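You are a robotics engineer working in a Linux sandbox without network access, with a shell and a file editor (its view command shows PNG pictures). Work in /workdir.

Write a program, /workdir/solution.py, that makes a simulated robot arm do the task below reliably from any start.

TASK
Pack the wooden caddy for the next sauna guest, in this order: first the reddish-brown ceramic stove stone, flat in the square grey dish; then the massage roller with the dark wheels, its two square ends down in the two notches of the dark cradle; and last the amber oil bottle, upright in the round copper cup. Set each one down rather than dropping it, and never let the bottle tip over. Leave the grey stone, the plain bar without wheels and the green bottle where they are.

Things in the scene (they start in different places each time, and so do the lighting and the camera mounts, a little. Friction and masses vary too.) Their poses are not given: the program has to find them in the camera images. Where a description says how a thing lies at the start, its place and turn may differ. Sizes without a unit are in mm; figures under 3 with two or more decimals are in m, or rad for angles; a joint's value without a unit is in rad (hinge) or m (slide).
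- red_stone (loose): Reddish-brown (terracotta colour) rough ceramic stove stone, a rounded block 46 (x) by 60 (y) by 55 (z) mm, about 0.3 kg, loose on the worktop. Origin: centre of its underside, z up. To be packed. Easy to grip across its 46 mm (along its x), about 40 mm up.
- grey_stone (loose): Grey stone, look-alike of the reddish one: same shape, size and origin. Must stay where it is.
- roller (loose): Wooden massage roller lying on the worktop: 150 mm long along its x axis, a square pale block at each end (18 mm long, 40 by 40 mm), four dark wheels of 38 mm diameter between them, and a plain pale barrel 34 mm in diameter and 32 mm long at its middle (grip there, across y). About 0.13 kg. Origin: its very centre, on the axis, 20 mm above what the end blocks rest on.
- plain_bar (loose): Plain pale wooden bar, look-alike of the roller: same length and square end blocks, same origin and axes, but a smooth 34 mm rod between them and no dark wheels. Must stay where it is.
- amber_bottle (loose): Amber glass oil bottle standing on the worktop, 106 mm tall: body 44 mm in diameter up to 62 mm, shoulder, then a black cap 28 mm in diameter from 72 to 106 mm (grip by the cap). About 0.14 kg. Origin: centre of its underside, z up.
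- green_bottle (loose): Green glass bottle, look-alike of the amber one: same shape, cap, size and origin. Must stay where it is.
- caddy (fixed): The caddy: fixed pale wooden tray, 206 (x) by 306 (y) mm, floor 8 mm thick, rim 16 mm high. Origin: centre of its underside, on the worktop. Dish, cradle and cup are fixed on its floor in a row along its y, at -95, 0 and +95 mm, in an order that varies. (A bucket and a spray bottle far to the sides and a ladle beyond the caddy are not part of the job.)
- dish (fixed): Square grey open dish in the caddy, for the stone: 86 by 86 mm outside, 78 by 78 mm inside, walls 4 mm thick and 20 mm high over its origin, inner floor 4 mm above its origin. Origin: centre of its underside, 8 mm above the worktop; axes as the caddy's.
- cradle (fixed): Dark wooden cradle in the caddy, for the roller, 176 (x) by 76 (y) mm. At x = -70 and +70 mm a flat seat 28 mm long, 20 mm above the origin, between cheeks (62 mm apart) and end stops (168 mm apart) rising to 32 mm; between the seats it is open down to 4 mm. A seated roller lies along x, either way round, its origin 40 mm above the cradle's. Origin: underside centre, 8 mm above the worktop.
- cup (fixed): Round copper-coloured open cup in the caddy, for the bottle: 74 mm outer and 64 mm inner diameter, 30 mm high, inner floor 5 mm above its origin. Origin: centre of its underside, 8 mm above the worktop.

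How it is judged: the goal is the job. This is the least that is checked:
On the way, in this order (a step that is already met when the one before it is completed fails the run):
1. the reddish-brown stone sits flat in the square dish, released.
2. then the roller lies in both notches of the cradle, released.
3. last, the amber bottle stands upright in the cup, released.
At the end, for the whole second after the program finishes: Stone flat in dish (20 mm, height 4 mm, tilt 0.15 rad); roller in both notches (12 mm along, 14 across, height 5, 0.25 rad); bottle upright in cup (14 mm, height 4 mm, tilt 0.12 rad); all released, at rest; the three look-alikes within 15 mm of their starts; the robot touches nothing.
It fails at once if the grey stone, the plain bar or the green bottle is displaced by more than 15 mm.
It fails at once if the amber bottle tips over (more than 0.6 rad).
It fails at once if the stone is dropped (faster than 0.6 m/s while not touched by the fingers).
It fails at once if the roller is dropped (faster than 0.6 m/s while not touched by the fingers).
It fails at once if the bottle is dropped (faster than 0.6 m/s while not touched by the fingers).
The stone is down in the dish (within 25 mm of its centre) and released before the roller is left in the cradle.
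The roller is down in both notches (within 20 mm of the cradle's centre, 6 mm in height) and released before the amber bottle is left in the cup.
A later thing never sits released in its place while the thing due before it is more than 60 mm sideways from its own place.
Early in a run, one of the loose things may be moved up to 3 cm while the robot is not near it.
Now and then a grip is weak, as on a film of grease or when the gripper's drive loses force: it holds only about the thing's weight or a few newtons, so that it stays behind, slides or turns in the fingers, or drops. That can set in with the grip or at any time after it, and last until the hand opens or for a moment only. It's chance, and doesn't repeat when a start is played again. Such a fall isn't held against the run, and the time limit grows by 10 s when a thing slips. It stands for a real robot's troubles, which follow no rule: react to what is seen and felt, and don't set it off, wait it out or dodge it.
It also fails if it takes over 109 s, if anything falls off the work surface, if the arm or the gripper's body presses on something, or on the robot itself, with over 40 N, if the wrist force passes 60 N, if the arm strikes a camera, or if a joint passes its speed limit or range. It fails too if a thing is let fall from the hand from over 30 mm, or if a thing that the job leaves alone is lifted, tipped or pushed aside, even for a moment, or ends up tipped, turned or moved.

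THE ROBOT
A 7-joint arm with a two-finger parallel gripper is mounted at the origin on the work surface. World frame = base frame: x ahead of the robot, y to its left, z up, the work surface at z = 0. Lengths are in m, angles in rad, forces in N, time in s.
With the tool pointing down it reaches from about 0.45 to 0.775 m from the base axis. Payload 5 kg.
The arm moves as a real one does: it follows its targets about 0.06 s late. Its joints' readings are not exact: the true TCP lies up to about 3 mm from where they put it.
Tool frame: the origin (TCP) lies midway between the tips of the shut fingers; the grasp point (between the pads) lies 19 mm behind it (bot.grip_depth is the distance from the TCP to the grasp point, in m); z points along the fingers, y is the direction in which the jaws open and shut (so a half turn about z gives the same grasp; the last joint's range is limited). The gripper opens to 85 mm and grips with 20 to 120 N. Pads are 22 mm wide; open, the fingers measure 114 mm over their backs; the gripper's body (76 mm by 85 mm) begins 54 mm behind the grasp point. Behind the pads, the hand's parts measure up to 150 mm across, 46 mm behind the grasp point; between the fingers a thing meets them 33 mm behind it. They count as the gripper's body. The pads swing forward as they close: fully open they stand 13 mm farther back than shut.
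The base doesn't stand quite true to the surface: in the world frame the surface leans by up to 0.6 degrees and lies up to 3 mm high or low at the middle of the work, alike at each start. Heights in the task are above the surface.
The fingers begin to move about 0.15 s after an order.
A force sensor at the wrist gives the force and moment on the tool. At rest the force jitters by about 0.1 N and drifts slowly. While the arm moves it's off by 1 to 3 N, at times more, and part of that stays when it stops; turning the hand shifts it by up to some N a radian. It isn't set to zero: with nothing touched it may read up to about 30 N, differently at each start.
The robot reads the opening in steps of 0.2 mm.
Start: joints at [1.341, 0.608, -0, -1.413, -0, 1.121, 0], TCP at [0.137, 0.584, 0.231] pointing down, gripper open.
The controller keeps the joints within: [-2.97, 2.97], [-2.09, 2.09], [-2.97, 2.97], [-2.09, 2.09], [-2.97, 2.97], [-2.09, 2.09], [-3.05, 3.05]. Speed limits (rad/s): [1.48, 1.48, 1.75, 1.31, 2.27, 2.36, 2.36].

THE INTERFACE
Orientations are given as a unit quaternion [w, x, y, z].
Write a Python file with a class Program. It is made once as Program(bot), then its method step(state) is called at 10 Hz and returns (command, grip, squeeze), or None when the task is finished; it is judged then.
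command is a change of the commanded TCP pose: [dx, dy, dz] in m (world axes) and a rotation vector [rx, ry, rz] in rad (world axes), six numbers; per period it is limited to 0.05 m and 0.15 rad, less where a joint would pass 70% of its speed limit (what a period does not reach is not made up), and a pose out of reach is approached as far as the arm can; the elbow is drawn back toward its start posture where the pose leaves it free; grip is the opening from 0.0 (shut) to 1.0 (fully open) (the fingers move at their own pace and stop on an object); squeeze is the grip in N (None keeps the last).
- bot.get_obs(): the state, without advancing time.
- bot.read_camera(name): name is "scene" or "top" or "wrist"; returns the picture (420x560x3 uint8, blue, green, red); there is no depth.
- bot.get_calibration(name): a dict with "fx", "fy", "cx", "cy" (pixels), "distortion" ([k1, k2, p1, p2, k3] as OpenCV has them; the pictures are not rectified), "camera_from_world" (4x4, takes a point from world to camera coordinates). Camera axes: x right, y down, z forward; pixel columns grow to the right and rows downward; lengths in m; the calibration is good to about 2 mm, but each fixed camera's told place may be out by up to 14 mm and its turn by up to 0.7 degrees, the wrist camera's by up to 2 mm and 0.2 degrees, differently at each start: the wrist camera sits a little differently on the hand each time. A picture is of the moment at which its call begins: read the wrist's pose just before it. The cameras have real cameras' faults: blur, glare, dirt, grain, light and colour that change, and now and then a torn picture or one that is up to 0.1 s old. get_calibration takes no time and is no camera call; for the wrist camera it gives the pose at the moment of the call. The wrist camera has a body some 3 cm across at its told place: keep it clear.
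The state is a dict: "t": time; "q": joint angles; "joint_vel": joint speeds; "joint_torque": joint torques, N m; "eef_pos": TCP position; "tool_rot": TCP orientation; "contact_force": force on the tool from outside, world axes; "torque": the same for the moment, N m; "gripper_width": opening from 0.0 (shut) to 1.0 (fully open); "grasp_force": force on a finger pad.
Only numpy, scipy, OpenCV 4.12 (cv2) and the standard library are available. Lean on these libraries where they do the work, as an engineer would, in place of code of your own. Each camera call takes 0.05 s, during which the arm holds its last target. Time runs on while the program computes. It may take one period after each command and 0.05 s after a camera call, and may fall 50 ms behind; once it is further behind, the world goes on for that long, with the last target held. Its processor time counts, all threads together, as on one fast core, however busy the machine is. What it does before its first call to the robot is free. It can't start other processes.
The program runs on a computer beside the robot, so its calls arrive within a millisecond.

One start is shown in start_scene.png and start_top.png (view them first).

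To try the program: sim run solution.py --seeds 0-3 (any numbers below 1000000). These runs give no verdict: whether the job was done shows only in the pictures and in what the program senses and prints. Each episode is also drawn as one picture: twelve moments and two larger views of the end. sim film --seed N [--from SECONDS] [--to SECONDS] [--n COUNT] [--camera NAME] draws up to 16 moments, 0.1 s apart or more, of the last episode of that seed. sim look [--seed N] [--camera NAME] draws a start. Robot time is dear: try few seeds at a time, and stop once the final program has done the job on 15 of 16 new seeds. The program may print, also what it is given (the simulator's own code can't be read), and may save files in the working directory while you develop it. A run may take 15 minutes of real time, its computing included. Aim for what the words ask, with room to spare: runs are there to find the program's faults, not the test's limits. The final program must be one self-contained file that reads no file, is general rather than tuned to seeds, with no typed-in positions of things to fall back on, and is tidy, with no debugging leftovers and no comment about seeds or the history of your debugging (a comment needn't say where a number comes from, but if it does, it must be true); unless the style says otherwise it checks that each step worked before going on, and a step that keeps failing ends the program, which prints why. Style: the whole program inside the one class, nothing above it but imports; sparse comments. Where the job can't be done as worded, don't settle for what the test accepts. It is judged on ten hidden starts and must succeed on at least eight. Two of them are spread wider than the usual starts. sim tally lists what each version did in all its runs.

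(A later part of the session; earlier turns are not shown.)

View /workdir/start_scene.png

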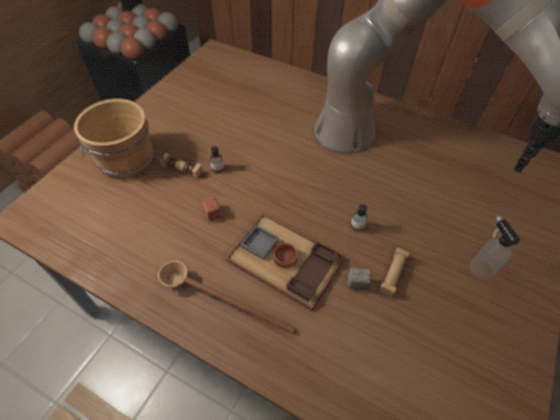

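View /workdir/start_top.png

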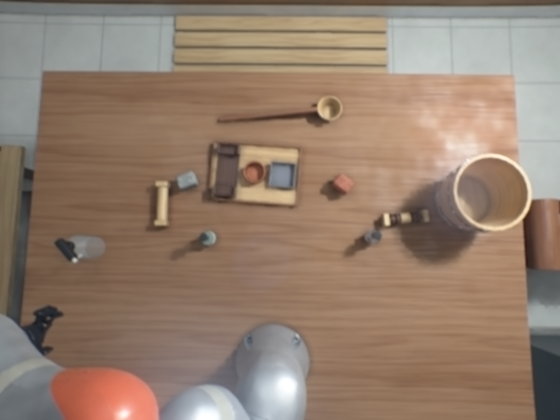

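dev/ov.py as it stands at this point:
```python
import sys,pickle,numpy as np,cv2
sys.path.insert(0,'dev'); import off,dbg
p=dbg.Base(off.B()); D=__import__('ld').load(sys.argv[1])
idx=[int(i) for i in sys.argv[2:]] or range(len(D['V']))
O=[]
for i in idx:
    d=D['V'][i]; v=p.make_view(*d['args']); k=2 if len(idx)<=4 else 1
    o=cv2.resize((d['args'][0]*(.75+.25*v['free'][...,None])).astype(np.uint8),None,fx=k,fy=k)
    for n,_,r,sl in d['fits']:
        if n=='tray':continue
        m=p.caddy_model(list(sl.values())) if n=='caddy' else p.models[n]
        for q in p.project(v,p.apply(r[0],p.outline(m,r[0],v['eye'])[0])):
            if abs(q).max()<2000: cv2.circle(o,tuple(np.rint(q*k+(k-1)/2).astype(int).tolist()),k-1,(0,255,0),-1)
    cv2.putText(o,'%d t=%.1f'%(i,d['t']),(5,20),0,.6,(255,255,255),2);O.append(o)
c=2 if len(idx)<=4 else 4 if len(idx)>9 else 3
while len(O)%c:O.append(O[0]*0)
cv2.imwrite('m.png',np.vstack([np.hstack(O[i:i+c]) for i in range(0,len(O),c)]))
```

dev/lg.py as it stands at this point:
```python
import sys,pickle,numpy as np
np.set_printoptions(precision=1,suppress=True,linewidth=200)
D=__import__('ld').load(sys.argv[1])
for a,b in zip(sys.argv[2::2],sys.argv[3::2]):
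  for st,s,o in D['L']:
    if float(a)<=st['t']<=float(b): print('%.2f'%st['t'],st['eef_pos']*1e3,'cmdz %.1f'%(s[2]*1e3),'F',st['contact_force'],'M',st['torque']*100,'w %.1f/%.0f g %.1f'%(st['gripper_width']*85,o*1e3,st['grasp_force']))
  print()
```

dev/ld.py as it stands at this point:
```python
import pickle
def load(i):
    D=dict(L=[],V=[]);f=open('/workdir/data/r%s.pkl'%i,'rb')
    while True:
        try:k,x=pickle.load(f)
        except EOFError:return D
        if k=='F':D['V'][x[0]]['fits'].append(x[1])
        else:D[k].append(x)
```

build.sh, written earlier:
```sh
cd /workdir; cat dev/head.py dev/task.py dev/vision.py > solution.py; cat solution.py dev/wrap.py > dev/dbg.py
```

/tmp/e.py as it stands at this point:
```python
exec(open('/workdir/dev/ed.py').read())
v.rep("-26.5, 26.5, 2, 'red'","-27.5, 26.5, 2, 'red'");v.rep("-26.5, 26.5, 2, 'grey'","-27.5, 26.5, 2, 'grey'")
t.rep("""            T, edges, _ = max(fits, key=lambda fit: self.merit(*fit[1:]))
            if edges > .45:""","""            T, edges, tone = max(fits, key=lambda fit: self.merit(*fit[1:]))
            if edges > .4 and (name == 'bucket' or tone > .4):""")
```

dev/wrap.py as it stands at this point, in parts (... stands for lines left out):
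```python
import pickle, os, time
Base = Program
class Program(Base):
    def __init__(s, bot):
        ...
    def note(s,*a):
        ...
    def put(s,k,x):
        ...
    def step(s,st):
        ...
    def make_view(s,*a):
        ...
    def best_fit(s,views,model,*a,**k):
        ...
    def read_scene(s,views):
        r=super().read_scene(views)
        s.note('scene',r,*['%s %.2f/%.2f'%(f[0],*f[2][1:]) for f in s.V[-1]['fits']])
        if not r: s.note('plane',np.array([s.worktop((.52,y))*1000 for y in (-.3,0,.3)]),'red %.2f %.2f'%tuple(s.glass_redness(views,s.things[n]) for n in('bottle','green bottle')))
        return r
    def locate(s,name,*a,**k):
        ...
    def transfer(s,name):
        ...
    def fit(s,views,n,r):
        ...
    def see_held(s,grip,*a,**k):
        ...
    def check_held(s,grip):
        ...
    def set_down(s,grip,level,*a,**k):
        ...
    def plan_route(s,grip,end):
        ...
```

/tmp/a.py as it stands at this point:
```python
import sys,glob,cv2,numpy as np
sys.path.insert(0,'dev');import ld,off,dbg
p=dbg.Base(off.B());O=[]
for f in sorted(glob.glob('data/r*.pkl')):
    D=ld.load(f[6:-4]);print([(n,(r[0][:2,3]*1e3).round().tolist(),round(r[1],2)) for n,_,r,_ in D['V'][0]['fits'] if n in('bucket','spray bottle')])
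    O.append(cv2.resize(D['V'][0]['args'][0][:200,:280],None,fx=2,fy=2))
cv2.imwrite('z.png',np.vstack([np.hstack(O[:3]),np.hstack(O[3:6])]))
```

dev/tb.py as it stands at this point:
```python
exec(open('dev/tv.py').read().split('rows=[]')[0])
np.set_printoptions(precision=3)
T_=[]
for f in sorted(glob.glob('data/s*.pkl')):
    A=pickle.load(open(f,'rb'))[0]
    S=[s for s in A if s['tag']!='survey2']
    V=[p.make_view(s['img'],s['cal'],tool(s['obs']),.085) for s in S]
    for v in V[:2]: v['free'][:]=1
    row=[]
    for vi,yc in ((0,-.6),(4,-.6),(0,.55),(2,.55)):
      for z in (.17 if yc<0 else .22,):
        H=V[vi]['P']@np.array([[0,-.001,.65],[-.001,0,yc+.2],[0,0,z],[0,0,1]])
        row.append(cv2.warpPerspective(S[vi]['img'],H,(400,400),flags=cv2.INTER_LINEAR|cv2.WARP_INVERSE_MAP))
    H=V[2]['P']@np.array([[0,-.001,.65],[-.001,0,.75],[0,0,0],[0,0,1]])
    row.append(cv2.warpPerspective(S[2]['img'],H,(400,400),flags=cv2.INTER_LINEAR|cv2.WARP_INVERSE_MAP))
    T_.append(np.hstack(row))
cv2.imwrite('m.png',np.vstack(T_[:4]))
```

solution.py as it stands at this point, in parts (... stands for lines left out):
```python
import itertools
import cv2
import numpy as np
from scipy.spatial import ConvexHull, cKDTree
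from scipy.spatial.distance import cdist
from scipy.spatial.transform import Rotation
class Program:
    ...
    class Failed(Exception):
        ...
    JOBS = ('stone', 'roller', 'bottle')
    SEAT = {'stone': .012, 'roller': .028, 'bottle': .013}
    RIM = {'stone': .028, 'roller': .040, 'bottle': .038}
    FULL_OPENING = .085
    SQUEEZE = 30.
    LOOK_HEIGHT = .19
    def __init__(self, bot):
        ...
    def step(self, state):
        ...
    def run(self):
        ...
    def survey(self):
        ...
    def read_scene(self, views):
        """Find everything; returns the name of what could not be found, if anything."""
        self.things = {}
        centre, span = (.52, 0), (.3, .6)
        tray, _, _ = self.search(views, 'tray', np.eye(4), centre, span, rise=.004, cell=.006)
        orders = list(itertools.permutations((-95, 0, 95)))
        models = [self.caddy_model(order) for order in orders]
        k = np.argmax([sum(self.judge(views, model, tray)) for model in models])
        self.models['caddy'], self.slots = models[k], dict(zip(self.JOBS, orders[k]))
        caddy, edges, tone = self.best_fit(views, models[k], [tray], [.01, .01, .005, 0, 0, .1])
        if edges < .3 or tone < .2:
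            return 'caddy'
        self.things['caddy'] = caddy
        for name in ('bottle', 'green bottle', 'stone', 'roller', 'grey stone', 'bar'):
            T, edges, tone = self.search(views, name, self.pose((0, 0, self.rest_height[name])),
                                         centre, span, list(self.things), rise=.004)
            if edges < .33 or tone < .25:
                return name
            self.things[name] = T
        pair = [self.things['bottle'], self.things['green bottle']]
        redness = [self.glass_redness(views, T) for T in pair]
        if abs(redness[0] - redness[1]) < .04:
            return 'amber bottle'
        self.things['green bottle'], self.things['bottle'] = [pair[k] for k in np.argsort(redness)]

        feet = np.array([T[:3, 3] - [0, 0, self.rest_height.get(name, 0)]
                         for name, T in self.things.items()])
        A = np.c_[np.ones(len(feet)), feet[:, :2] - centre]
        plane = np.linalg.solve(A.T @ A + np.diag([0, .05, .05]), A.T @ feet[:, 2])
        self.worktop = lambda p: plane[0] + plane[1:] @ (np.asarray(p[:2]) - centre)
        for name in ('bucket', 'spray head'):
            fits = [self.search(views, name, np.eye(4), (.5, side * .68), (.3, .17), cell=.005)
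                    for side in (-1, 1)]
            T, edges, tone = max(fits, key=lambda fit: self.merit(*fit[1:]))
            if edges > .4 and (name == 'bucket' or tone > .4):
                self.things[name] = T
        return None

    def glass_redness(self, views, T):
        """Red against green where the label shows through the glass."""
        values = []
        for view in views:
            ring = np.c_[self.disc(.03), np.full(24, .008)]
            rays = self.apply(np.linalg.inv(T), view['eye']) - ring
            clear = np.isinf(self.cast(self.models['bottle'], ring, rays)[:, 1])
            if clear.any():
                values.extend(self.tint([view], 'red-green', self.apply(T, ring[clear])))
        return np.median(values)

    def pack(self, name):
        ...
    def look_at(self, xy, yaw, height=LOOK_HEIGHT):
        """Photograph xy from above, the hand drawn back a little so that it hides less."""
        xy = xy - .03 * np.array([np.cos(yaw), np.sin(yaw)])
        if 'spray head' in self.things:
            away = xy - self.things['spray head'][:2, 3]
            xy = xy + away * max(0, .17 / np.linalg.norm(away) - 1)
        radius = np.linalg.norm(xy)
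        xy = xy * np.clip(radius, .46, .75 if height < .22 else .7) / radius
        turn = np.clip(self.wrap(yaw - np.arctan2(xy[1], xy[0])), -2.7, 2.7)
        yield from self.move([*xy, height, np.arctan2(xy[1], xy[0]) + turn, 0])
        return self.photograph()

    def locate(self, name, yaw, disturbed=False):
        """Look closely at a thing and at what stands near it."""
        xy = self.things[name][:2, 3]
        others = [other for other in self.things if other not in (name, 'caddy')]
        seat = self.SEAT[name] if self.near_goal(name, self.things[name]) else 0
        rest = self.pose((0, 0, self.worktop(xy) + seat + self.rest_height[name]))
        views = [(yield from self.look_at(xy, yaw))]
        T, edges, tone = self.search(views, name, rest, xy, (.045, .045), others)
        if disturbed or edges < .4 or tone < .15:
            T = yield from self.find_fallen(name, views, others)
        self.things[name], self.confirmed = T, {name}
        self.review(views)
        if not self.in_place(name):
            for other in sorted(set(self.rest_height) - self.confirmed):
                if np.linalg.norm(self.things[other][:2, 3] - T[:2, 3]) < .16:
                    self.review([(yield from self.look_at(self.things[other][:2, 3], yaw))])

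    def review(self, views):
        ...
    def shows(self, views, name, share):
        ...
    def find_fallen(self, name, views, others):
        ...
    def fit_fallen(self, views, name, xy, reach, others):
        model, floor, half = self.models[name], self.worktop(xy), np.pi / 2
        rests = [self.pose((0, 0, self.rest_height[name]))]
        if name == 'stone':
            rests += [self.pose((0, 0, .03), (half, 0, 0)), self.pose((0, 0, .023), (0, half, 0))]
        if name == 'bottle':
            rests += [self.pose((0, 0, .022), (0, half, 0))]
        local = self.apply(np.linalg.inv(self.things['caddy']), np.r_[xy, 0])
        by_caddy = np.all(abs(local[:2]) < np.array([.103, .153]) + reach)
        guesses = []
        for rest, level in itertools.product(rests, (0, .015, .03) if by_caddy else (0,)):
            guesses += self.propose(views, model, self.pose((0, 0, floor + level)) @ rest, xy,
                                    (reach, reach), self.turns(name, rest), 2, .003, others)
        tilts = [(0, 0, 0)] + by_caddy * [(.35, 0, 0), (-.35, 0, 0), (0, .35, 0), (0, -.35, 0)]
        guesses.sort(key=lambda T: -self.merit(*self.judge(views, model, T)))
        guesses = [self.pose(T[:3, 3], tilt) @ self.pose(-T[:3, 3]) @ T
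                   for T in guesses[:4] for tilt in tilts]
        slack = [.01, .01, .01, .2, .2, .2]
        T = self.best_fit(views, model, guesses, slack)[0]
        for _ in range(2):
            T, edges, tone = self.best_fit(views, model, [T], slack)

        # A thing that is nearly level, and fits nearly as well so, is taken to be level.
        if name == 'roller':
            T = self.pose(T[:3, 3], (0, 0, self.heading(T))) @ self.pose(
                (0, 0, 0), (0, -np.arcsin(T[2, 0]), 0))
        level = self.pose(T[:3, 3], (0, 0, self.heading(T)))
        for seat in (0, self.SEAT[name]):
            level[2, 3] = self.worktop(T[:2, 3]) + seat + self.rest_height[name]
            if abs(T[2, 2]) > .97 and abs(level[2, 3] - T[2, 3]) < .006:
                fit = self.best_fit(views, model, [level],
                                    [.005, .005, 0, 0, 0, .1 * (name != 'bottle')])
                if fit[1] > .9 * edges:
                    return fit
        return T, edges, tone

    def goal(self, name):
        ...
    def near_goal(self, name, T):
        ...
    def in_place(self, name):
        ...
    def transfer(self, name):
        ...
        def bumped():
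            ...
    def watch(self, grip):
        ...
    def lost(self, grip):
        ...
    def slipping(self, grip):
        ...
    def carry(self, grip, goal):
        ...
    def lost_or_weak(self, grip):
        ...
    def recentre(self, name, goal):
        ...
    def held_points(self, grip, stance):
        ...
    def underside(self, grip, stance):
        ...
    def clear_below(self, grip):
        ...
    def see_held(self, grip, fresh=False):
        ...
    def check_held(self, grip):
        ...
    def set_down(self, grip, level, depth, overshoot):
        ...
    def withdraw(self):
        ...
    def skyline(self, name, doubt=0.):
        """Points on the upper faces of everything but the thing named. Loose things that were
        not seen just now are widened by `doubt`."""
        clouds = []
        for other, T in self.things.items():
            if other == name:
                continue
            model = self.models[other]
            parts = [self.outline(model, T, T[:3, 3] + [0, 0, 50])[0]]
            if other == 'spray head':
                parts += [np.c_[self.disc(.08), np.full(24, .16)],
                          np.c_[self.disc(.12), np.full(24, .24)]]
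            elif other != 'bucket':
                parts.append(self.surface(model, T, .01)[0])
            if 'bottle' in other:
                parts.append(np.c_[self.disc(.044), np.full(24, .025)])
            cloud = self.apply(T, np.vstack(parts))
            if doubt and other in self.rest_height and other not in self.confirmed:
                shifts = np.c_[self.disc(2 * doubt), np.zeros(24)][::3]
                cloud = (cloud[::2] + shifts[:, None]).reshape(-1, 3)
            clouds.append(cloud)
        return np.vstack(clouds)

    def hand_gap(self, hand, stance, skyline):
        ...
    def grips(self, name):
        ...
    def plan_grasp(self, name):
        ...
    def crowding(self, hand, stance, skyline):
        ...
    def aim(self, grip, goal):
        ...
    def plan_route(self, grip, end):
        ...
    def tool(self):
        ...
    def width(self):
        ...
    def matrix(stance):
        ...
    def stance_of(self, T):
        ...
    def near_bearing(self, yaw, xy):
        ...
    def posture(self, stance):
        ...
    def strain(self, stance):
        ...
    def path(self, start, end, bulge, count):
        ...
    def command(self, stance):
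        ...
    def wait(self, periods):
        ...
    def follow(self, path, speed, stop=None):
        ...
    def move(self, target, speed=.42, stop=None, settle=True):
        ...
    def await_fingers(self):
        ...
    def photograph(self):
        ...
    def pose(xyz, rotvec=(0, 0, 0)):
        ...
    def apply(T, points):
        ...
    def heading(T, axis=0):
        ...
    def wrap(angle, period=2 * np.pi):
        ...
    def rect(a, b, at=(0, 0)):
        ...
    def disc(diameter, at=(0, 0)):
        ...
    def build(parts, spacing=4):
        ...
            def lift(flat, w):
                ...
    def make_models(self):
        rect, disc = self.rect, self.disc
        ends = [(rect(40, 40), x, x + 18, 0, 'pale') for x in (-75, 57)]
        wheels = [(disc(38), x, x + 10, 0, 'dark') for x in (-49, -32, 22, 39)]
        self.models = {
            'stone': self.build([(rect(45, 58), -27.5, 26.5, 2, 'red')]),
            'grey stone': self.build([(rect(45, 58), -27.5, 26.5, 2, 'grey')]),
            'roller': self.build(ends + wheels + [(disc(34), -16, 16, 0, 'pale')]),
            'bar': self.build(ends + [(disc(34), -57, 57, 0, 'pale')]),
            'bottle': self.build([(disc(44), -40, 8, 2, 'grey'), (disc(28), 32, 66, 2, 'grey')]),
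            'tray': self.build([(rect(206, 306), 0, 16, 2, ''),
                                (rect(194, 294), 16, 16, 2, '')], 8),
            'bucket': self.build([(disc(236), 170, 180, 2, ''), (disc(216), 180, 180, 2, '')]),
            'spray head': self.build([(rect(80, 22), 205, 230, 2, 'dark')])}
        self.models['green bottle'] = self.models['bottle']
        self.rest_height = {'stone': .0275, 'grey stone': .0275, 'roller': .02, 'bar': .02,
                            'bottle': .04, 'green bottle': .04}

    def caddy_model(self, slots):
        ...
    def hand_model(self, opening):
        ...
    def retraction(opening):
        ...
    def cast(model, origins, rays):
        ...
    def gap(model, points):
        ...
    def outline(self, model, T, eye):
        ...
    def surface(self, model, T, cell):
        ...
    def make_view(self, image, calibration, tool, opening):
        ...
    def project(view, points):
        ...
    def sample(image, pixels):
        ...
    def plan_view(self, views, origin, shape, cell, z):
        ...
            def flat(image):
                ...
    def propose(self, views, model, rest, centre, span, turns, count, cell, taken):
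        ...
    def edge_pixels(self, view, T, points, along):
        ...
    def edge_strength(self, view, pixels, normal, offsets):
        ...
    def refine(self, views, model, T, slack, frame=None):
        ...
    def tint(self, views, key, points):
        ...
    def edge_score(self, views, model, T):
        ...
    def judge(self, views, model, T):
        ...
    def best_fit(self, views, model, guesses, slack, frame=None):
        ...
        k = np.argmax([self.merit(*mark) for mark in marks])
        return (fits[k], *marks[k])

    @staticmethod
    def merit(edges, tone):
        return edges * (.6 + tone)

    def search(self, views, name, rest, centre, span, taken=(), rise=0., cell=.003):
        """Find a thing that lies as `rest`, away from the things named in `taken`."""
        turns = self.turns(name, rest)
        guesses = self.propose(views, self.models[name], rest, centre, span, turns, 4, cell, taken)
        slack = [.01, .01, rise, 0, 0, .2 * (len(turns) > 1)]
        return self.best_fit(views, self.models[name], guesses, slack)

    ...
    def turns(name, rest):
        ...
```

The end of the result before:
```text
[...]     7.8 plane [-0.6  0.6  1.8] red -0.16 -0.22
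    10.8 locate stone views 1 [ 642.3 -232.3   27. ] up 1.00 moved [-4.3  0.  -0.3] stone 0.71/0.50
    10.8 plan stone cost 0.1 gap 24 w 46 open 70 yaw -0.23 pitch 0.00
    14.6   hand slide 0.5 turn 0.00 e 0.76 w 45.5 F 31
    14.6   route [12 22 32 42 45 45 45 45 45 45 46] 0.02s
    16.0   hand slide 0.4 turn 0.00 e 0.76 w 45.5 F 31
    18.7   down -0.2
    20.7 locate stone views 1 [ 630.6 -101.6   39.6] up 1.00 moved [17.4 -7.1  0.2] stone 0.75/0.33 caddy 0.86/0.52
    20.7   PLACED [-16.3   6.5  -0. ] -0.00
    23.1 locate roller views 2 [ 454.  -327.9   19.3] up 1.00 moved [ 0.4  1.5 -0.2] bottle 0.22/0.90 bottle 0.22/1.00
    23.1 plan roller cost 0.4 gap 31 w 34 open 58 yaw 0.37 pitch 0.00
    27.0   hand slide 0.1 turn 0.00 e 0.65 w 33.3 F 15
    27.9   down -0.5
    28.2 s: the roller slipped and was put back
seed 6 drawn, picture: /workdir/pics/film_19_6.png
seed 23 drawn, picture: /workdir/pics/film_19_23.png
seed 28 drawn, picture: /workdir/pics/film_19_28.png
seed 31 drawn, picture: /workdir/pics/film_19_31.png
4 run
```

```bash
cd /workdir; python3 dev/ov.py 220155745; python3 dev/lg.py 220155745 17.8 19.6
```

View /workdir/m.png

```text
17.82 [613.2 -94.4  33.9] cmdz 33.9 F [-12.6   6.9  -4.8] M [-5.3 -6.1 47.7] w 45.5/0 g 31.4
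17.93 [613.2 -94.5  33.5] cmdz 33.5 F [-12.5   6.8  -5.4] M [-5.9 -5.2 46.5] w 45.5/0 g 31.4
18.02 [613.2 -94.5  33.1] cmdz 33.1 F [-12.7   6.9  -5.2] M [-6.4 -4.9 48.2] w 45.5/0 g 31.4
18.12 [613.2 -94.5  32.7] cmdz 32.7 F [-12.8   6.9  -5.3] M [-6.4 -4.8 47.8] w 45.5/0 g 31.4
18.23 [613.2 -94.4  32.3] cmdz 32.3 F [-12.5   6.4  -5.3] M [-7.2 -5.9 46.3] w 45.5/0 g 31.4
18.32 [613.2 -94.5  31.9] cmdz 31.9 F [-12.7   6.7  -5.7] M [-7.7 -6.7 47.3] w 45.5/0 g 31.4
18.43 [613.2 -94.5  31.5] cmdz 31.5 F [-12.6   6.8  -5.6] M [-7.  -4.4 46.5] w 45.5/0 g 31.4
18.52 [613.2 -94.4  31.1] cmdz 31.1 F [-12.8   7.   -5.4] M [-8.3 -6.1 47.8] w 45.5/0 g 31.4
18.62 [613.2 -94.5  30.8] cmdz 30.7 F [-14.2   6.5   1. ] M [-1.  23.  50.1] w 45.5/0 g 32.1
18.73 [613.3 -94.5  30.7] cmdz 30.8 F [-14.2   6.6   0.2] M [-1.6 23.6 49.2] w 45.5/0 g 32.2
18.82 [613.3 -94.5  30.7] cmdz 30.8 F [-14.    6.5  -0.5] M [-3.8 21.  48.9] w 45.5/62 g 32.1
18.93 [613.4 -94.5  30.8] cmdz 30.8 F [-12.5   6.7  -1.1] M [-7.8 -6.5 48.2] w 51.4/62 g 0.0
19.02 [613.4 -94.5  30.8] cmdz 30.8 F [-12.7   6.7  -1.3] M [-7.5 -6.3 47.2] w 61.9/62 g 0.0
19.12 [613.3 -94.5  32.3] cmdz 33.8 F [-12.2   5.9  -1.7] M [-7.6 -5.3 46. ] w 62.0/62 g 0.0
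19.23 [613.3 -94.5  36.9] cmdz 39.8 F [-12.    5.9  -1.3] M [-8.7 -4.2 44.7] w 62.0/62 g 0.0
19.32 [613.3 -94.5  44.5] cmdz 48.8 F [-12.6   6.8  -1.5] M [-7.6 -5.  47.3] w 62.0/62 g 0.0
19.43 [613.4 -94.5  53.6] cmdz 57.8 F [-12.7   7.2  -1.1] M [-7.2 -5.1 47.7] w 62.0/62 g 0.0
19.52 [613.4 -94.5  62.6] cmdz 66.8 F [-11.7   6.9  -1.4] M [-7.4 -6.8 46.3] w 62.0/62 g 0.0
```

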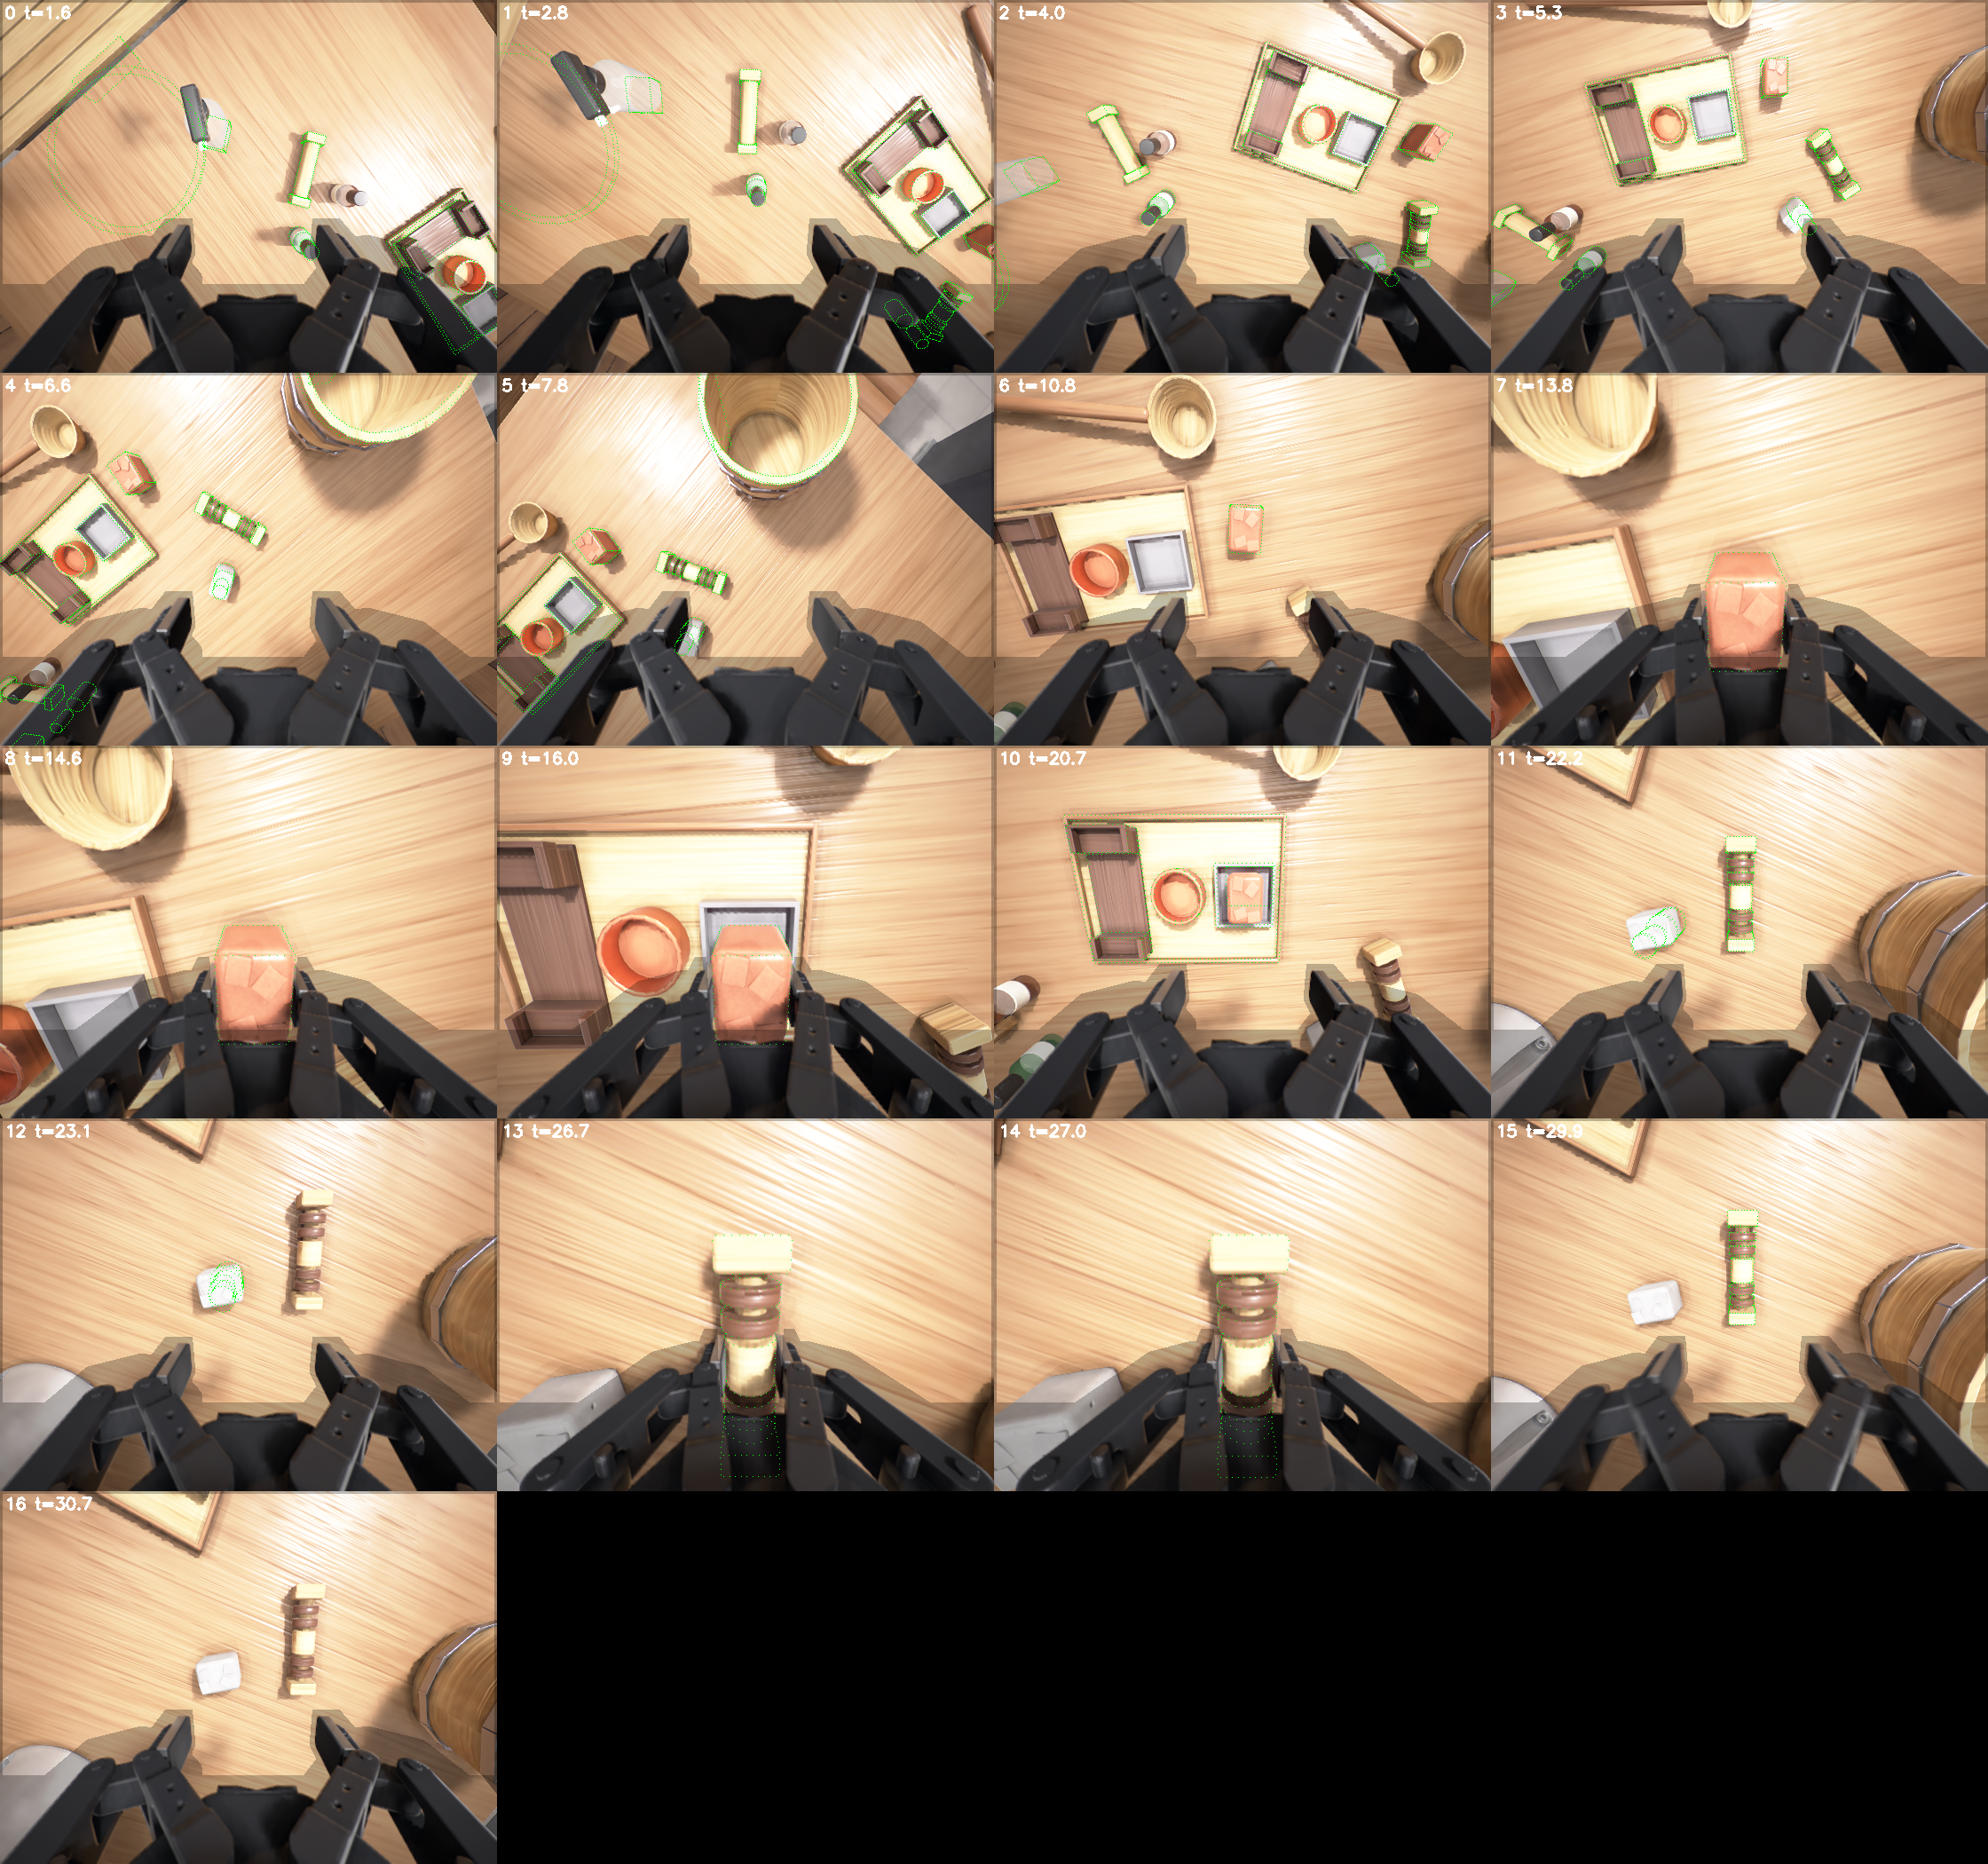

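```bash
cd /workdir; cat > /tmp/e.py <<'E'
exec(open('/workdir/dev/ed.py').read())
t.rep("by_caddy = np.all(","by_caddy = all(")
t.between("        for name in ('bottle', 'green bottle', 'stone',","        pair = [","""        self.find_loose(views, centre, span)
        for name in self.rest_height:
            if name not in self.things:
                return name
""")
t.rep("< .04:\n            return 'amber","< .06:\n            return 'amber")
t.rep("""        pair = [self.things['bottle'], self.things['green bottle']]
        redness = [self.glass_redness(views, T) for T in pair]
""","""        pair = [self.things['bottle'], self.things['green bottle']]
        redness = [self.glass_redness(sources[name], self.things[name])
                   for name in ('bottle', 'green bottle')]
""")
t.rep("        self.find_loose(views, centre, span)\n","        sources = self.find_loose(views, centre, span)\n")
t.rep("    def glass_redness(","""    def find_loose(self, views, centre, span):
        \"\"\"Give each loose thing its best match; returns the views each was found in.
        Views are searched in pairs, since a thing may be moved between two pictures.\"\"\"
        matches, slack = [], [.01, .01, .004, 0, 0, .2]
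        for name in ('bottle', 'stone', 'grey stone', 'roller', 'bar'):
            model, rest = self.models[name], self.pose((0, 0, self.rest_height[name]))
            for k in range(0, len(views), 2):
                pair = views[k:k + 2]
                for guess in self.propose(pair, model, rest, centre, span, self.turns(name, rest),
                                          3, .004, ['caddy']):
                    fit, source = self.best_fit(pair, model, [guess], slack), pair
                    if fit[1] < .3 or fit[2] < .25:
                        continue
                    merit = .85 * self.merit(*fit[1:])
                    overall = self.best_fit(views, model, [fit[0]], slack)
                    if self.merit(*overall[1:]) > merit:
                        fit, source, merit = overall, views, self.merit(*overall[1:])
                    matches.append((merit, name, fit[0], source))
        sources = {}
        for merit, name, T, source in sorted(matches, key=lambda match: -match[0]):
            if name == 'bottle' and name in self.things:
                name = 'green bottle'
            if name in self.things or merit < (.6 if 'bottle' in name else .36):
                continue
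            points = self.apply(T, self.models[name]['edges'][:, :3])
            if all(self.gap(self.models[other], self.apply(np.linalg.inv(U), points)).min() > -.004
                   for other, U in self.things.items()):
                self.things[name], sources[name] = T, source
        return sources

    def glass_redness(""")
v.rep("rise=0., cell=.003):","rise=0., cell=.003, expected=None):")
v.rep("""        return self.best_fit(views, self.models[name], guesses, slack)
""","""        fit = self.best_fit(views, self.models[name], guesses, slack)
        if expected is not None:
            same = self.pose((*expected[:2, 3], 0), (0, 0, self.heading(expected))) @ rest
            same = self.best_fit(views, self.models[name], [same], slack)
            if self.merit(*same[1:]) > .88 * self.merit(*fit[1:]):
                return same
        return fit
""")
v.rep("    def search(self, views, name, rest, centre, span, taken=(), rise=0., cell=.003, expected=None):","    def search(self, views, name, rest, centre, span, taken=(), rise=0., cell=.003,\n               expected=None):")
t.rep("self.search(views, name, rest, xy, (.045, .045), others)","self.search(views, name, rest, xy, (.045, .045), others,\n                                     expected=self.things[name])")
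w.rep("*['%s %.2f/%.2f'%(f[0],*f[2][1:]) for f in s.V[-1]['fits']])\n        if not r","*['%s %.2f/%.2f'%(n,*s.judge(views,s.models[n],T)) for n,T in s.things.items()])\n        if not r")
E
python3 /tmp/e.py; sh dev/build.sh; cat > dev/re.py.txt <<'E'
import sys,glob,cv2,numpy as np,time,pickle
sys.path.insert(0,'dev');import ld,off,dbg
import io,contextlib
def load(f):
    import os
    if f.startswith('old'): return ld.load('x/../../'+f[:-4]) if 0 else None
for f in sorted(glob.glob('data/r*.pkl'))+sorted(glob.glob('data/s*.pkl')):
    with contextlib.redirect_stdout(io.StringIO()): p=dbg.Program(off.B())
    if 'data/r' in f:
        D=ld.load(f[6:-4]);V=[p.make_view(*d['args']) for d in D['V'] if d['args'][2][2,3]>.33 and d['t']<9]
    else:
        V=[p.make_view(s['img'],s['cal'],off.tool(s['obs']),.085) for s in pickle.load(open(f,'rb'))[0] if s['tag']=='survey']
    t=time.process_time();print(f,len(V));r=p.read_scene(V);print('   T %.1f'%(time.process_time()-t),{k:(T[:2,3]*1000).round().astype(int).tolist() for k,T in p.things.items()})
    if len(V)==6 and len(sys.argv)>1:
        for z in (-.03,-.02,-.01,0,.01,.02): 
            T,e,c=dbg.Base.search(p,V,'spray head',p.pose((0,0,z)),(.5,.68),(.3,.17),cell=.005);print('      ',z,T[:2,3]*1e3,'%.2f %.2f'%(e,c))
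E
cp old/r*.pkl data/; OMP_NUM_THREADS=1 python3 dev/re.py.txt z
```

```text
data/r219723842.pkl 4
0.0 scene amber bottle caddy 0.83/0.80 bottle 0.81/0.95 green bottle 0.80/0.95 grey stone 0.75/0.98 stone 0.76/0.71 bar 0.65/0.58 roller 0.57/0.80
   T 1.9 {'caddy': [563, 8], 'bottle': [587, -279], 'green bottle': [587, -279], 'grey stone': [393, -254], 'stone': [533, 361], 'bar': [526, -371], 'roller': [433, 345]}
data/r219723844.pkl 4
0.0 scene amber bottle caddy 0.81/0.91 bottle 0.78/0.97 green bottle 0.77/0.97 stone 0.77/0.94 grey stone 0.75/0.97 bar 0.62/0.82 roller 0.51/0.67
   T 1.9 {'caddy': [669, -30], 'bottle': [435, -264], 'green bottle': [435, -264], 'stone': [353, 318], 'grey stone': [622, -270], 'bar': [495, -367], 'roller': [632, 338]}
data/r219724006.pkl 4
0.0 scene amber bottle caddy 0.85/0.86 bottle 0.84/0.95 green bottle 0.84/0.95 grey stone 0.72/0.98 stone 0.71/0.96 roller 0.60/0.71 bar 0.61/0.45
   T 1.8 {'caddy': [465, -71], 'bottle': [669, 198], 'green bottle': [669, 198], 'grey stone': [378, 205], 'stone': [483, -329], 'roller': [601, 298], 'bar': [429, -457]}
data/r219724121.pkl 4
0.0 scene None caddy 0.85/0.38 bottle 0.77/0.99 green bottle 0.78/0.98 grey stone 0.72/0.95 stone 0.72/0.85 bar 0.68/0.77 roller 0.64/0.78 bucket 0.83/0.00 spray head 0.53/0.74
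0.0 plane [-2.2 -1.1  0.1] red -0.13 -0.23
   T 2.4 {'caddy': [452, -23], 'bottle': [439, 250], 'green bottle': [601, 271], 'grey stone': [635, -226], 'stone': [346, -333], 'bar': [461, 376], 'roller': [567, -334], 'bucket': [454, -608], 'spray head': [364, 602]}
data/r219784035.pkl 4
0.0 scene None caddy 0.86/0.92 bottle 0.75/0.88 stone 0.77/0.89 grey stone 0.71/0.99 green bottle 0.82/0.94 roller 0.60/0.80 bar 0.68/0.59 bucket 0.76/0.00
0.0 plane [-3.3 -2.6 -1.9] red -0.07 -0.31
   T 2.7 {'caddy': [662, 37], 'bottle': [294, -340], 'stone': [622, -264], 'grey stone': [631, 268], 'green bottle': [419, 216], 'roller': [460, -434], 'bar': [457, 438], 'bucket': [453, -651]}
data/r219806660.pkl 4
0.0 scene amber bottle caddy 0.84/0.98 bottle 0.85/0.93 green bottle 0.85/0.93 grey stone 0.75/0.99 stone 0.57/0.74 roller 0.54/0.81 bar 0.68/0.40
   T 2.1 {'caddy': [500, -3], 'bottle': [580, -239], 'green bottle': [580, -240], 'grey stone': [377, 294], 'stone': [523, 204], 'roller': [398, -350], 'bar': [462, 420]}
data/r220155745.pkl 6
0.0 scene amber bottle caddy 0.83/0.78 bottle 0.79/0.93 green bottle 0.79/0.92 grey stone 0.74/0.99 stone 0.70/0.56 roller 0.50/0.63 bar 0.69/0.30
   T 3.2 {'caddy': [621, 0], 'bottle': [378, 291], 'green bottle': [378, 290], 'grey stone': [367, -227], 'stone': [647, -233], 'roller': [454, -329], 'bar': [478, 398]}
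       -0.03 [357.5 578.1] 0.64 0.84
       -0.02 [359.1 572.7] 0.62 0.78
       -0.01 [363.1 575.3] 0.40 0.73
       0 [303.6 683.9] 0.39 0.41
       0.01 [304.6 675.9] 0.40 0.39
       0.02 [366.5 572.5] 0.43 0.39
data/r220155854.pkl 6
0.0 scene amber bottle caddy 0.72/0.52 bottle 0.73/0.97 green bottle 0.72/0.97 stone 0.66/0.78 grey stone 0.58/0.84 bar 0.68/0.51 roller 0.44/0.54
   T 2.4 {'caddy': [687, 57], 'bottle': [611, -235], 'green bottle': [611, -235], 'stone': [504, 160], 'grey stone': [586, 295], 'bar': [539, 410], 'roller': [468, -410]}
       -0.03 [363.5 621.7] 0.63 0.70
       -0.02 [364.3 615.5] 0.52 0.63
       -0.01 [363.7 605.7] 0.41 0.49
       0 [245.1 684.6] 0.18 0.44
       0.01 [224.5 676.6] 0.18 0.49
       0.02 [377.7 675.8] 0.18 0.26
data/r220156113.pkl 6
0.0 scene amber bottle caddy 0.69/0.87 bottle 0.72/0.96 green bottle 0.72/0.96 bar 0.61/0.83 grey stone 0.55/0.91 stone 0.37/0.77 roller 0.42/0.60
   T 2.8 {'caddy': [580, -52], 'bottle': [611, -277], 'green bottle': [611, -277], 'bar': [478, 382], 'grey stone': [409, -238], 'stone': [614, 168], 'roller': [386, -349]}
       -0.03 [396.8 611.9] 0.55 0.95
       -0.02 [398.9 607.1] 0.50 0.86
       -0.01 [392.9 597. ] 0.31 0.75
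       0 [297.  668.1] 0.29 0.38
       0.01 [210.8 676. ] 0.17 0.29
       0.02 [375.3 653. ] 0.29 0.31
data/r220156116.pkl 6
0.0 scene amber bottle caddy 0.82/0.96 bottle 0.79/0.97 green bottle 0.79/0.97 grey stone 0.75/0.97 stone 0.74/0.96 bar 0.63/0.82 roller 0.52/0.69
   T 2.2 {'caddy': [666, -30], 'bottle': [435, -264], 'green bottle': [435, -264], 'grey stone': [622, -270], 'stone': [352, 319], 'bar': [495, -367], 'roller': [632, 338]}
       -0.03 [341.9 618.9] 0.69 0.87
       -0.02 [344.3 612.7] 0.65 0.80
       -0.01 [348.1 605.1] 0.52 0.68
       0 [207.8 683.5] 0.27 0.42
       0.01 [241.5 681.7] 0.25 0.05
       0.02 [350.4 608.7] 0.45 0.41
data/s00.pkl 3
0.0 scene None caddy 0.85/0.54 bottle 0.82/0.99 green bottle 0.81/0.98 grey stone 0.73/0.98 stone 0.75/0.92 bar 0.68/0.77 roller 0.67/0.77 bucket 0.56/0.00
0.0 plane [-1.3 -0.4  0.6] red -0.12 -0.22
   T 1.5 {'caddy': [452, -22], 'bottle': [439, 250], 'green bottle': [600, 271], 'grey stone': [635, -226], 'stone': [346, -334], 'bar': [460, 376], 'roller': [567, -335], 'bucket': [453, -613]}
data/s01.pkl 3
0.0 scene amber bottle caddy 0.81/0.89 bottle 0.82/0.94 green bottle 0.82/0.94 grey stone 0.67/0.98 stone 0.55/0.80 bar 0.64/0.70 roller 0.61/0.75
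   T 1.3 {'caddy': [557, 93], 'bottle': [561, -275], 'green bottle': [561, -275], 'grey stone': [392, 211], 'stone': [501, -141], 'bar': [514, 396], 'roller': [439, -315]}
data/s02.pkl 3
0.0 scene None caddy 0.81/0.83 bottle 0.70/0.84 green bottle 0.83/0.99 grey stone 0.61/0.99 stone 0.56/0.88 bar 0.63/0.53 roller 0.53/0.79 spray head 0.52/0.51
0.0 plane [-1.7 -0.8  0.1] red -0.05 -0.29
   T 2.2 {'caddy': [653, 64], 'bottle': [385, -244], 'green bottle': [494, 351], 'grey stone': [372, 223], 'stone': [485, -256], 'bar': [467, -350], 'roller': [604, 327], 'spray head': [390, 550]}
data/s03.pkl 3
0.0 scene None caddy 0.82/0.86 bottle 0.78/0.95 green bottle 0.81/0.96 grey stone 0.75/0.98 stone 0.68/0.87 bar 0.66/0.73 roller 0.59/0.86 bucket 0.41/0.00
0.0 plane [-2.5 -1.   0.5] red -0.12 -0.29
   T 2.2 {'caddy': [653, 57], 'bottle': [567, 331], 'green bottle': [384, 243], 'grey stone': [653, -206], 'stone': [447, -240], 'bar': [535, 426], 'roller': [598, -352], 'bucket': [530, -582]}
data/s04.pkl 3
0.0 scene amber bottle caddy 0.81/0.96 bottle 0.83/0.97 green bottle 0.83/0.97 grey stone 0.71/0.98 stone 0.71/0.74 bar 0.70/0.73 roller 0.53/0.80
   T 1.8 {'caddy': [625, 48], 'bottle': [565, -246], 'green bottle': [565, -246], 'grey stone': [417, -306], 'stone': [531, 310], 'bar': [549, -412], 'roller': [490, 427]}
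data/s05.pkl 3
0.0 scene amber bottle caddy 0.65/0.89 bottle 0.66/0.97 green bottle 0.66/0.97 bar 0.56/0.83 grey stone 0.48/0.98 stone 0.37/0.80 roller 0.38/0.71
   T 1.5 {'caddy': [581, -52], 'bottle': [611, -278], 'green bottle': [611, -278], 'bar': [477, 382], 'grey stone': [411, -238], 'stone': [591, 167], 'roller': [388, -349]}
```

```bash
cd /workdir; cat > /tmp/e.py <<'E'
exec(open('/workdir/dev/ed.py').read())
t.between("            points = self.apply(T, self.models[name]['edges'][:, :3])\n            if all(","                self.things[name], sources","""            if not any(self.covers(name, T, U) or self.covers(other, U, T)
                       for other, U in self.things.items()):
""")
t.rep("    def glass_redness(","""    def covers(self, name, T, other):
        \"\"\"Whether a thing at T would leave no room for one at the pose `other`.\"\"\"
        centre = self.apply(np.linalg.inv(T), np.r_[other[:2, 3], T[2, 3]][None])
        return self.gap(self.models[name], centre)[0] < .018

    def glass_redness(""")
v.rep("205, 230, 2, 'dark'","178, 202, 2, 'dark'")
t.rep("np.full(24, .24)","np.full(24, .21)");t.rep("np.full(24, .16)","np.full(24, .15)")
E
python3 /tmp/e.py; sh dev/build.sh; OMP_NUM_THREADS=1 python3 dev/re.py.txt z | grep -v "plane"
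```

```text
data/r219723842.pkl 4
0.0 scene None caddy 0.83/0.80 bottle 0.58/0.71 grey stone 0.75/0.98 green bottle 0.81/0.95 stone 0.76/0.71 bar 0.65/0.58 roller 0.57/0.80 bucket 0.47/0.00
   T 2.5 {'caddy': [563, 8], 'bottle': [495, 256], 'grey stone': [393, -254], 'green bottle': [587, -279], 'stone': [533, 361], 'bar': [526, -371], 'roller': [433, 345], 'bucket': [479, -657]}
data/r219723844.pkl 4
0.0 scene None caddy 0.81/0.91 bottle 0.54/0.85 stone 0.77/0.94 grey stone 0.75/0.97 green bottle 0.78/0.97 bar 0.62/0.82 roller 0.51/0.67 spray head 0.60/0.85
   T 2.3 {'caddy': [669, -30], 'bottle': [577, 290], 'stone': [353, 318], 'grey stone': [622, -270], 'green bottle': [435, -264], 'bar': [495, -367], 'roller': [632, 338], 'spray head': [344, 626]}
data/r219724006.pkl 4
0.0 scene None caddy 0.85/0.86 bottle 0.71/0.82 grey stone 0.72/0.98 stone 0.71/0.96 green bottle 0.84/0.95 roller 0.60/0.71 bar 0.61/0.45 bucket 0.87/0.00 spray head 0.69/0.74
   T 2.4 {'caddy': [465, -71], 'bottle': [514, -376], 'grey stone': [378, 205], 'stone': [483, -329], 'green bottle': [669, 198], 'roller': [601, 298], 'bar': [429, -457], 'bucket': [424, -618], 'spray head': [357, 628]}
data/r219724121.pkl 4
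0.0 scene None caddy 0.85/0.38 bottle 0.77/0.99 green bottle 0.78/0.98 grey stone 0.72/0.95 stone 0.72/0.85 bar 0.68/0.77 roller 0.64/0.78 bucket 0.83/0.00 spray head 0.76/0.84
   T 2.5 {'caddy': [452, -23], 'bottle': [439, 250], 'green bottle': [601, 271], 'grey stone': [635, -226], 'stone': [346, -333], 'bar': [461, 376], 'roller': [567, -334], 'bucket': [454, -608], 'spray head': [355, 635]}
data/r219784035.pkl 4
0.0 scene None caddy 0.86/0.92 bottle 0.75/0.88 stone 0.77/0.89 grey stone 0.71/0.99 green bottle 0.82/0.94 roller 0.60/0.80 bar 0.68/0.59 bucket 0.76/0.00
   T 2.9 {'caddy': [662, 37], 'bottle': [294, -340], 'stone': [622, -264], 'grey stone': [631, 268], 'green bottle': [419, 216], 'roller': [460, -434], 'bar': [457, 438], 'bucket': [453, -651]}
data/r219806660.pkl 4
0.0 scene None caddy 0.84/0.98 bottle 0.78/0.96 green bottle 0.85/0.93 grey stone 0.75/0.99 stone 0.57/0.74 roller 0.54/0.81 bar 0.68/0.40 bucket 0.40/0.00 spray head 0.42/0.98
   T 2.9 {'caddy': [500, -3], 'bottle': [421, -255], 'green bottle': [580, -239], 'grey stone': [377, 294], 'stone': [523, 204], 'roller': [398, -350], 'bar': [462, 420], 'bucket': [486, -675], 'spray head': [456, -541]}
data/r220155745.pkl 6
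0.0 scene None caddy 0.83/0.78 bottle 0.50/0.62 grey stone 0.74/0.99 stone 0.70/0.56 roller 0.50/0.63 bar 0.69/0.30 green bottle 0.79/0.93 bucket 0.84/0.00 spray head 0.64/0.82
   T 2.8 {'caddy': [621, 0], 'bottle': [508, 309], 'grey stone': [367, -227], 'stone': [647, -233], 'roller': [454, -329], 'bar': [478, 398], 'green bottle': [378, 291], 'bucket': [497, -635], 'spray head': [358, 577]}
       -0.03 [360.5 591.3] 0.54 0.90
       -0.02 [354.6 591.1] 0.48 0.84
       -0.01 [356.8 584.2] 0.60 0.84
       0 [357.8 576.6] 0.64 0.82
       0.01 [360.2 571.3] 0.61 0.77
       0.02 [365.5 576.5] 0.41 0.69
data/r220155854.pkl 6
0.0 scene None caddy 0.72/0.52 bottle 0.65/0.82 stone 0.66/0.78 green bottle 0.73/0.97 grey stone 0.58/0.84 bar 0.68/0.51 roller 0.44/0.54 bucket 0.73/0.00 spray head 0.62/0.69
   T 3.3 {'caddy': [687, 57], 'bottle': [466, -295], 'stone': [504, 160], 'green bottle': [611, -235], 'grey stone': [586, 295], 'bar': [539, 410], 'roller': [468, -410], 'bucket': [447, -658], 'spray head': [364, 620]}
       -0.03 [200.1 729.1] 0.17 0.57
       -0.02 [364.7 634.5] 0.43 0.77
       -0.01 [362.7 627.9] 0.54 0.71
       0 [363.9 620. ] 0.62 0.69
       0.01 [364.4 614.6] 0.49 0.62
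       0.02 [209.7 690.3] 0.17 0.51
data/r220156113.pkl 6
0.0 scene None caddy 0.69/0.87 bottle 0.59/0.88 green bottle 0.72/0.96 bar 0.61/0.83 grey stone 0.55/0.91 stone 0.37/0.77 roller 0.42/0.60 bucket 0.64/0.00 spray head 0.55/0.95
   T 3.9 {'caddy': [580, -52], 'bottle': [471, 271], 'green bottle': [611, -277], 'bar': [478, 382], 'grey stone': [409, -238], 'stone': [614, 168], 'roller': [386, -349], 'bucket': [557, -667], 'spray head': [397, 611]}
       -0.03 [227.  721.5] 0.25 0.64
       -0.02 [395.5 618.3] 0.40 0.98
       -0.01 [394.1 615.9] 0.49 0.93
       0 [397.5 610.7] 0.55 0.95
       0.01 [390.4 602. ] 0.49 0.78
       0.02 [258.7 689.9] 0.21 0.24
data/r220156116.pkl 6
0.0 scene None caddy 0.82/0.96 bottle 0.48/0.76 grey stone 0.75/0.97 stone 0.74/0.96 green bottle 0.79/0.97 bar 0.63/0.82 roller 0.52/0.69 bucket 0.76/0.00 spray head 0.70/0.85
   T 4.3 {'caddy': [666, -30], 'bottle': [578, 289], 'grey stone': [622, -270], 'stone': [352, 319], 'green bottle': [435, -264], 'bar': [495, -367], 'roller': [632, 338], 'bucket': [524, -692], 'spray head': [342, 617]}
       -0.03 [340.2 642.2] 0.48 0.93
       -0.02 [334.9 635.6] 0.63 0.79
       -0.01 [339.5 625.3] 0.70 0.85
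       0 [342.4 616.9] 0.70 0.85
       0.01 [344.7 611.3] 0.63 0.77
       0.02 [348.8 604.1] 0.49 0.66
data/s00.pkl 3
0.0 scene None caddy 0.85/0.54 bottle 0.82/0.99 green bottle 0.81/0.98 grey stone 0.73/0.98 stone 0.75/0.92 bar 0.68/0.77 roller 0.67/0.77 bucket 0.56/0.00
   T 2.0 {'caddy': [452, -22], 'bottle': [439, 250], 'green bottle': [600, 271], 'grey stone': [635, -226], 'stone': [346, -334], 'bar': [460, 376], 'roller': [567, -335], 'bucket': [453, -613]}
data/s01.pkl 3
0.0 scene None caddy 0.81/0.89 bottle 0.80/0.84 green bottle 0.82/0.94 grey stone 0.67/0.98 stone 0.55/0.80 bar 0.64/0.70 roller 0.61/0.75
   T 2.5 {'caddy': [557, 93], 'bottle': [532, 313], 'green bottle': [561, -275], 'grey stone': [392, 211], 'stone': [501, -141], 'bar': [514, 396], 'roller': [439, -315]}
data/s02.pkl 3
0.0 scene None caddy 0.81/0.83 bottle 0.70/0.84 green bottle 0.83/0.99 grey stone 0.61/0.99 stone 0.56/0.88 bar 0.63/0.53 roller 0.53/0.79 spray head 0.55/0.45
   T 1.8 {'caddy': [653, 64], 'bottle': [385, -244], 'green bottle': [494, 351], 'grey stone': [372, 223], 'stone': [485, -256], 'bar': [467, -350], 'roller': [604, 327], 'spray head': [379, 568]}
data/s03.pkl 3
0.0 scene None caddy 0.82/0.86 bottle 0.78/0.95 green bottle 0.81/0.96 grey stone 0.75/0.98 stone 0.68/0.87 bar 0.66/0.73 roller 0.59/0.86 bucket 0.41/0.00
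   T 2.2 {'caddy': [653, 57], 'bottle': [567, 331], 'green bottle': [384, 243], 'grey stone': [653, -206], 'stone': [447, -240], 'bar': [535, 426], 'roller': [598, -352], 'bucket': [530, -582]}
data/s04.pkl 3
0.0 scene None caddy 0.81/0.96 bottle 0.70/0.94 grey stone 0.71/0.98 green bottle 0.83/0.97 stone 0.71/0.74 bar 0.70/0.73 roller 0.53/0.80 bucket 0.48/0.00 spray head 0.41/0.92
   T 1.6 {'caddy': [625, 48], 'bottle': [472, 191], 'grey stone': [417, -306], 'green bottle': [565, -246], 'stone': [531, 310], 'bar': [549, -412], 'roller': [490, 427], 'bucket': [448, -622], 'spray head': [386, 550]}
data/s05.pkl 3
0.0 scene None caddy 0.65/0.89 bottle 0.60/0.82 green bottle 0.66/0.97 bar 0.56/0.83 grey stone 0.48/0.98 stone 0.37/0.80 roller 0.38/0.71
   T 1.5 {'caddy': [581, -52], 'bottle': [471, 271], 'green bottle': [611, -278], 'bar': [477, 382], 'grey stone': [411, -238], 'stone': [591, 167], 'roller': [388, -349]}
```

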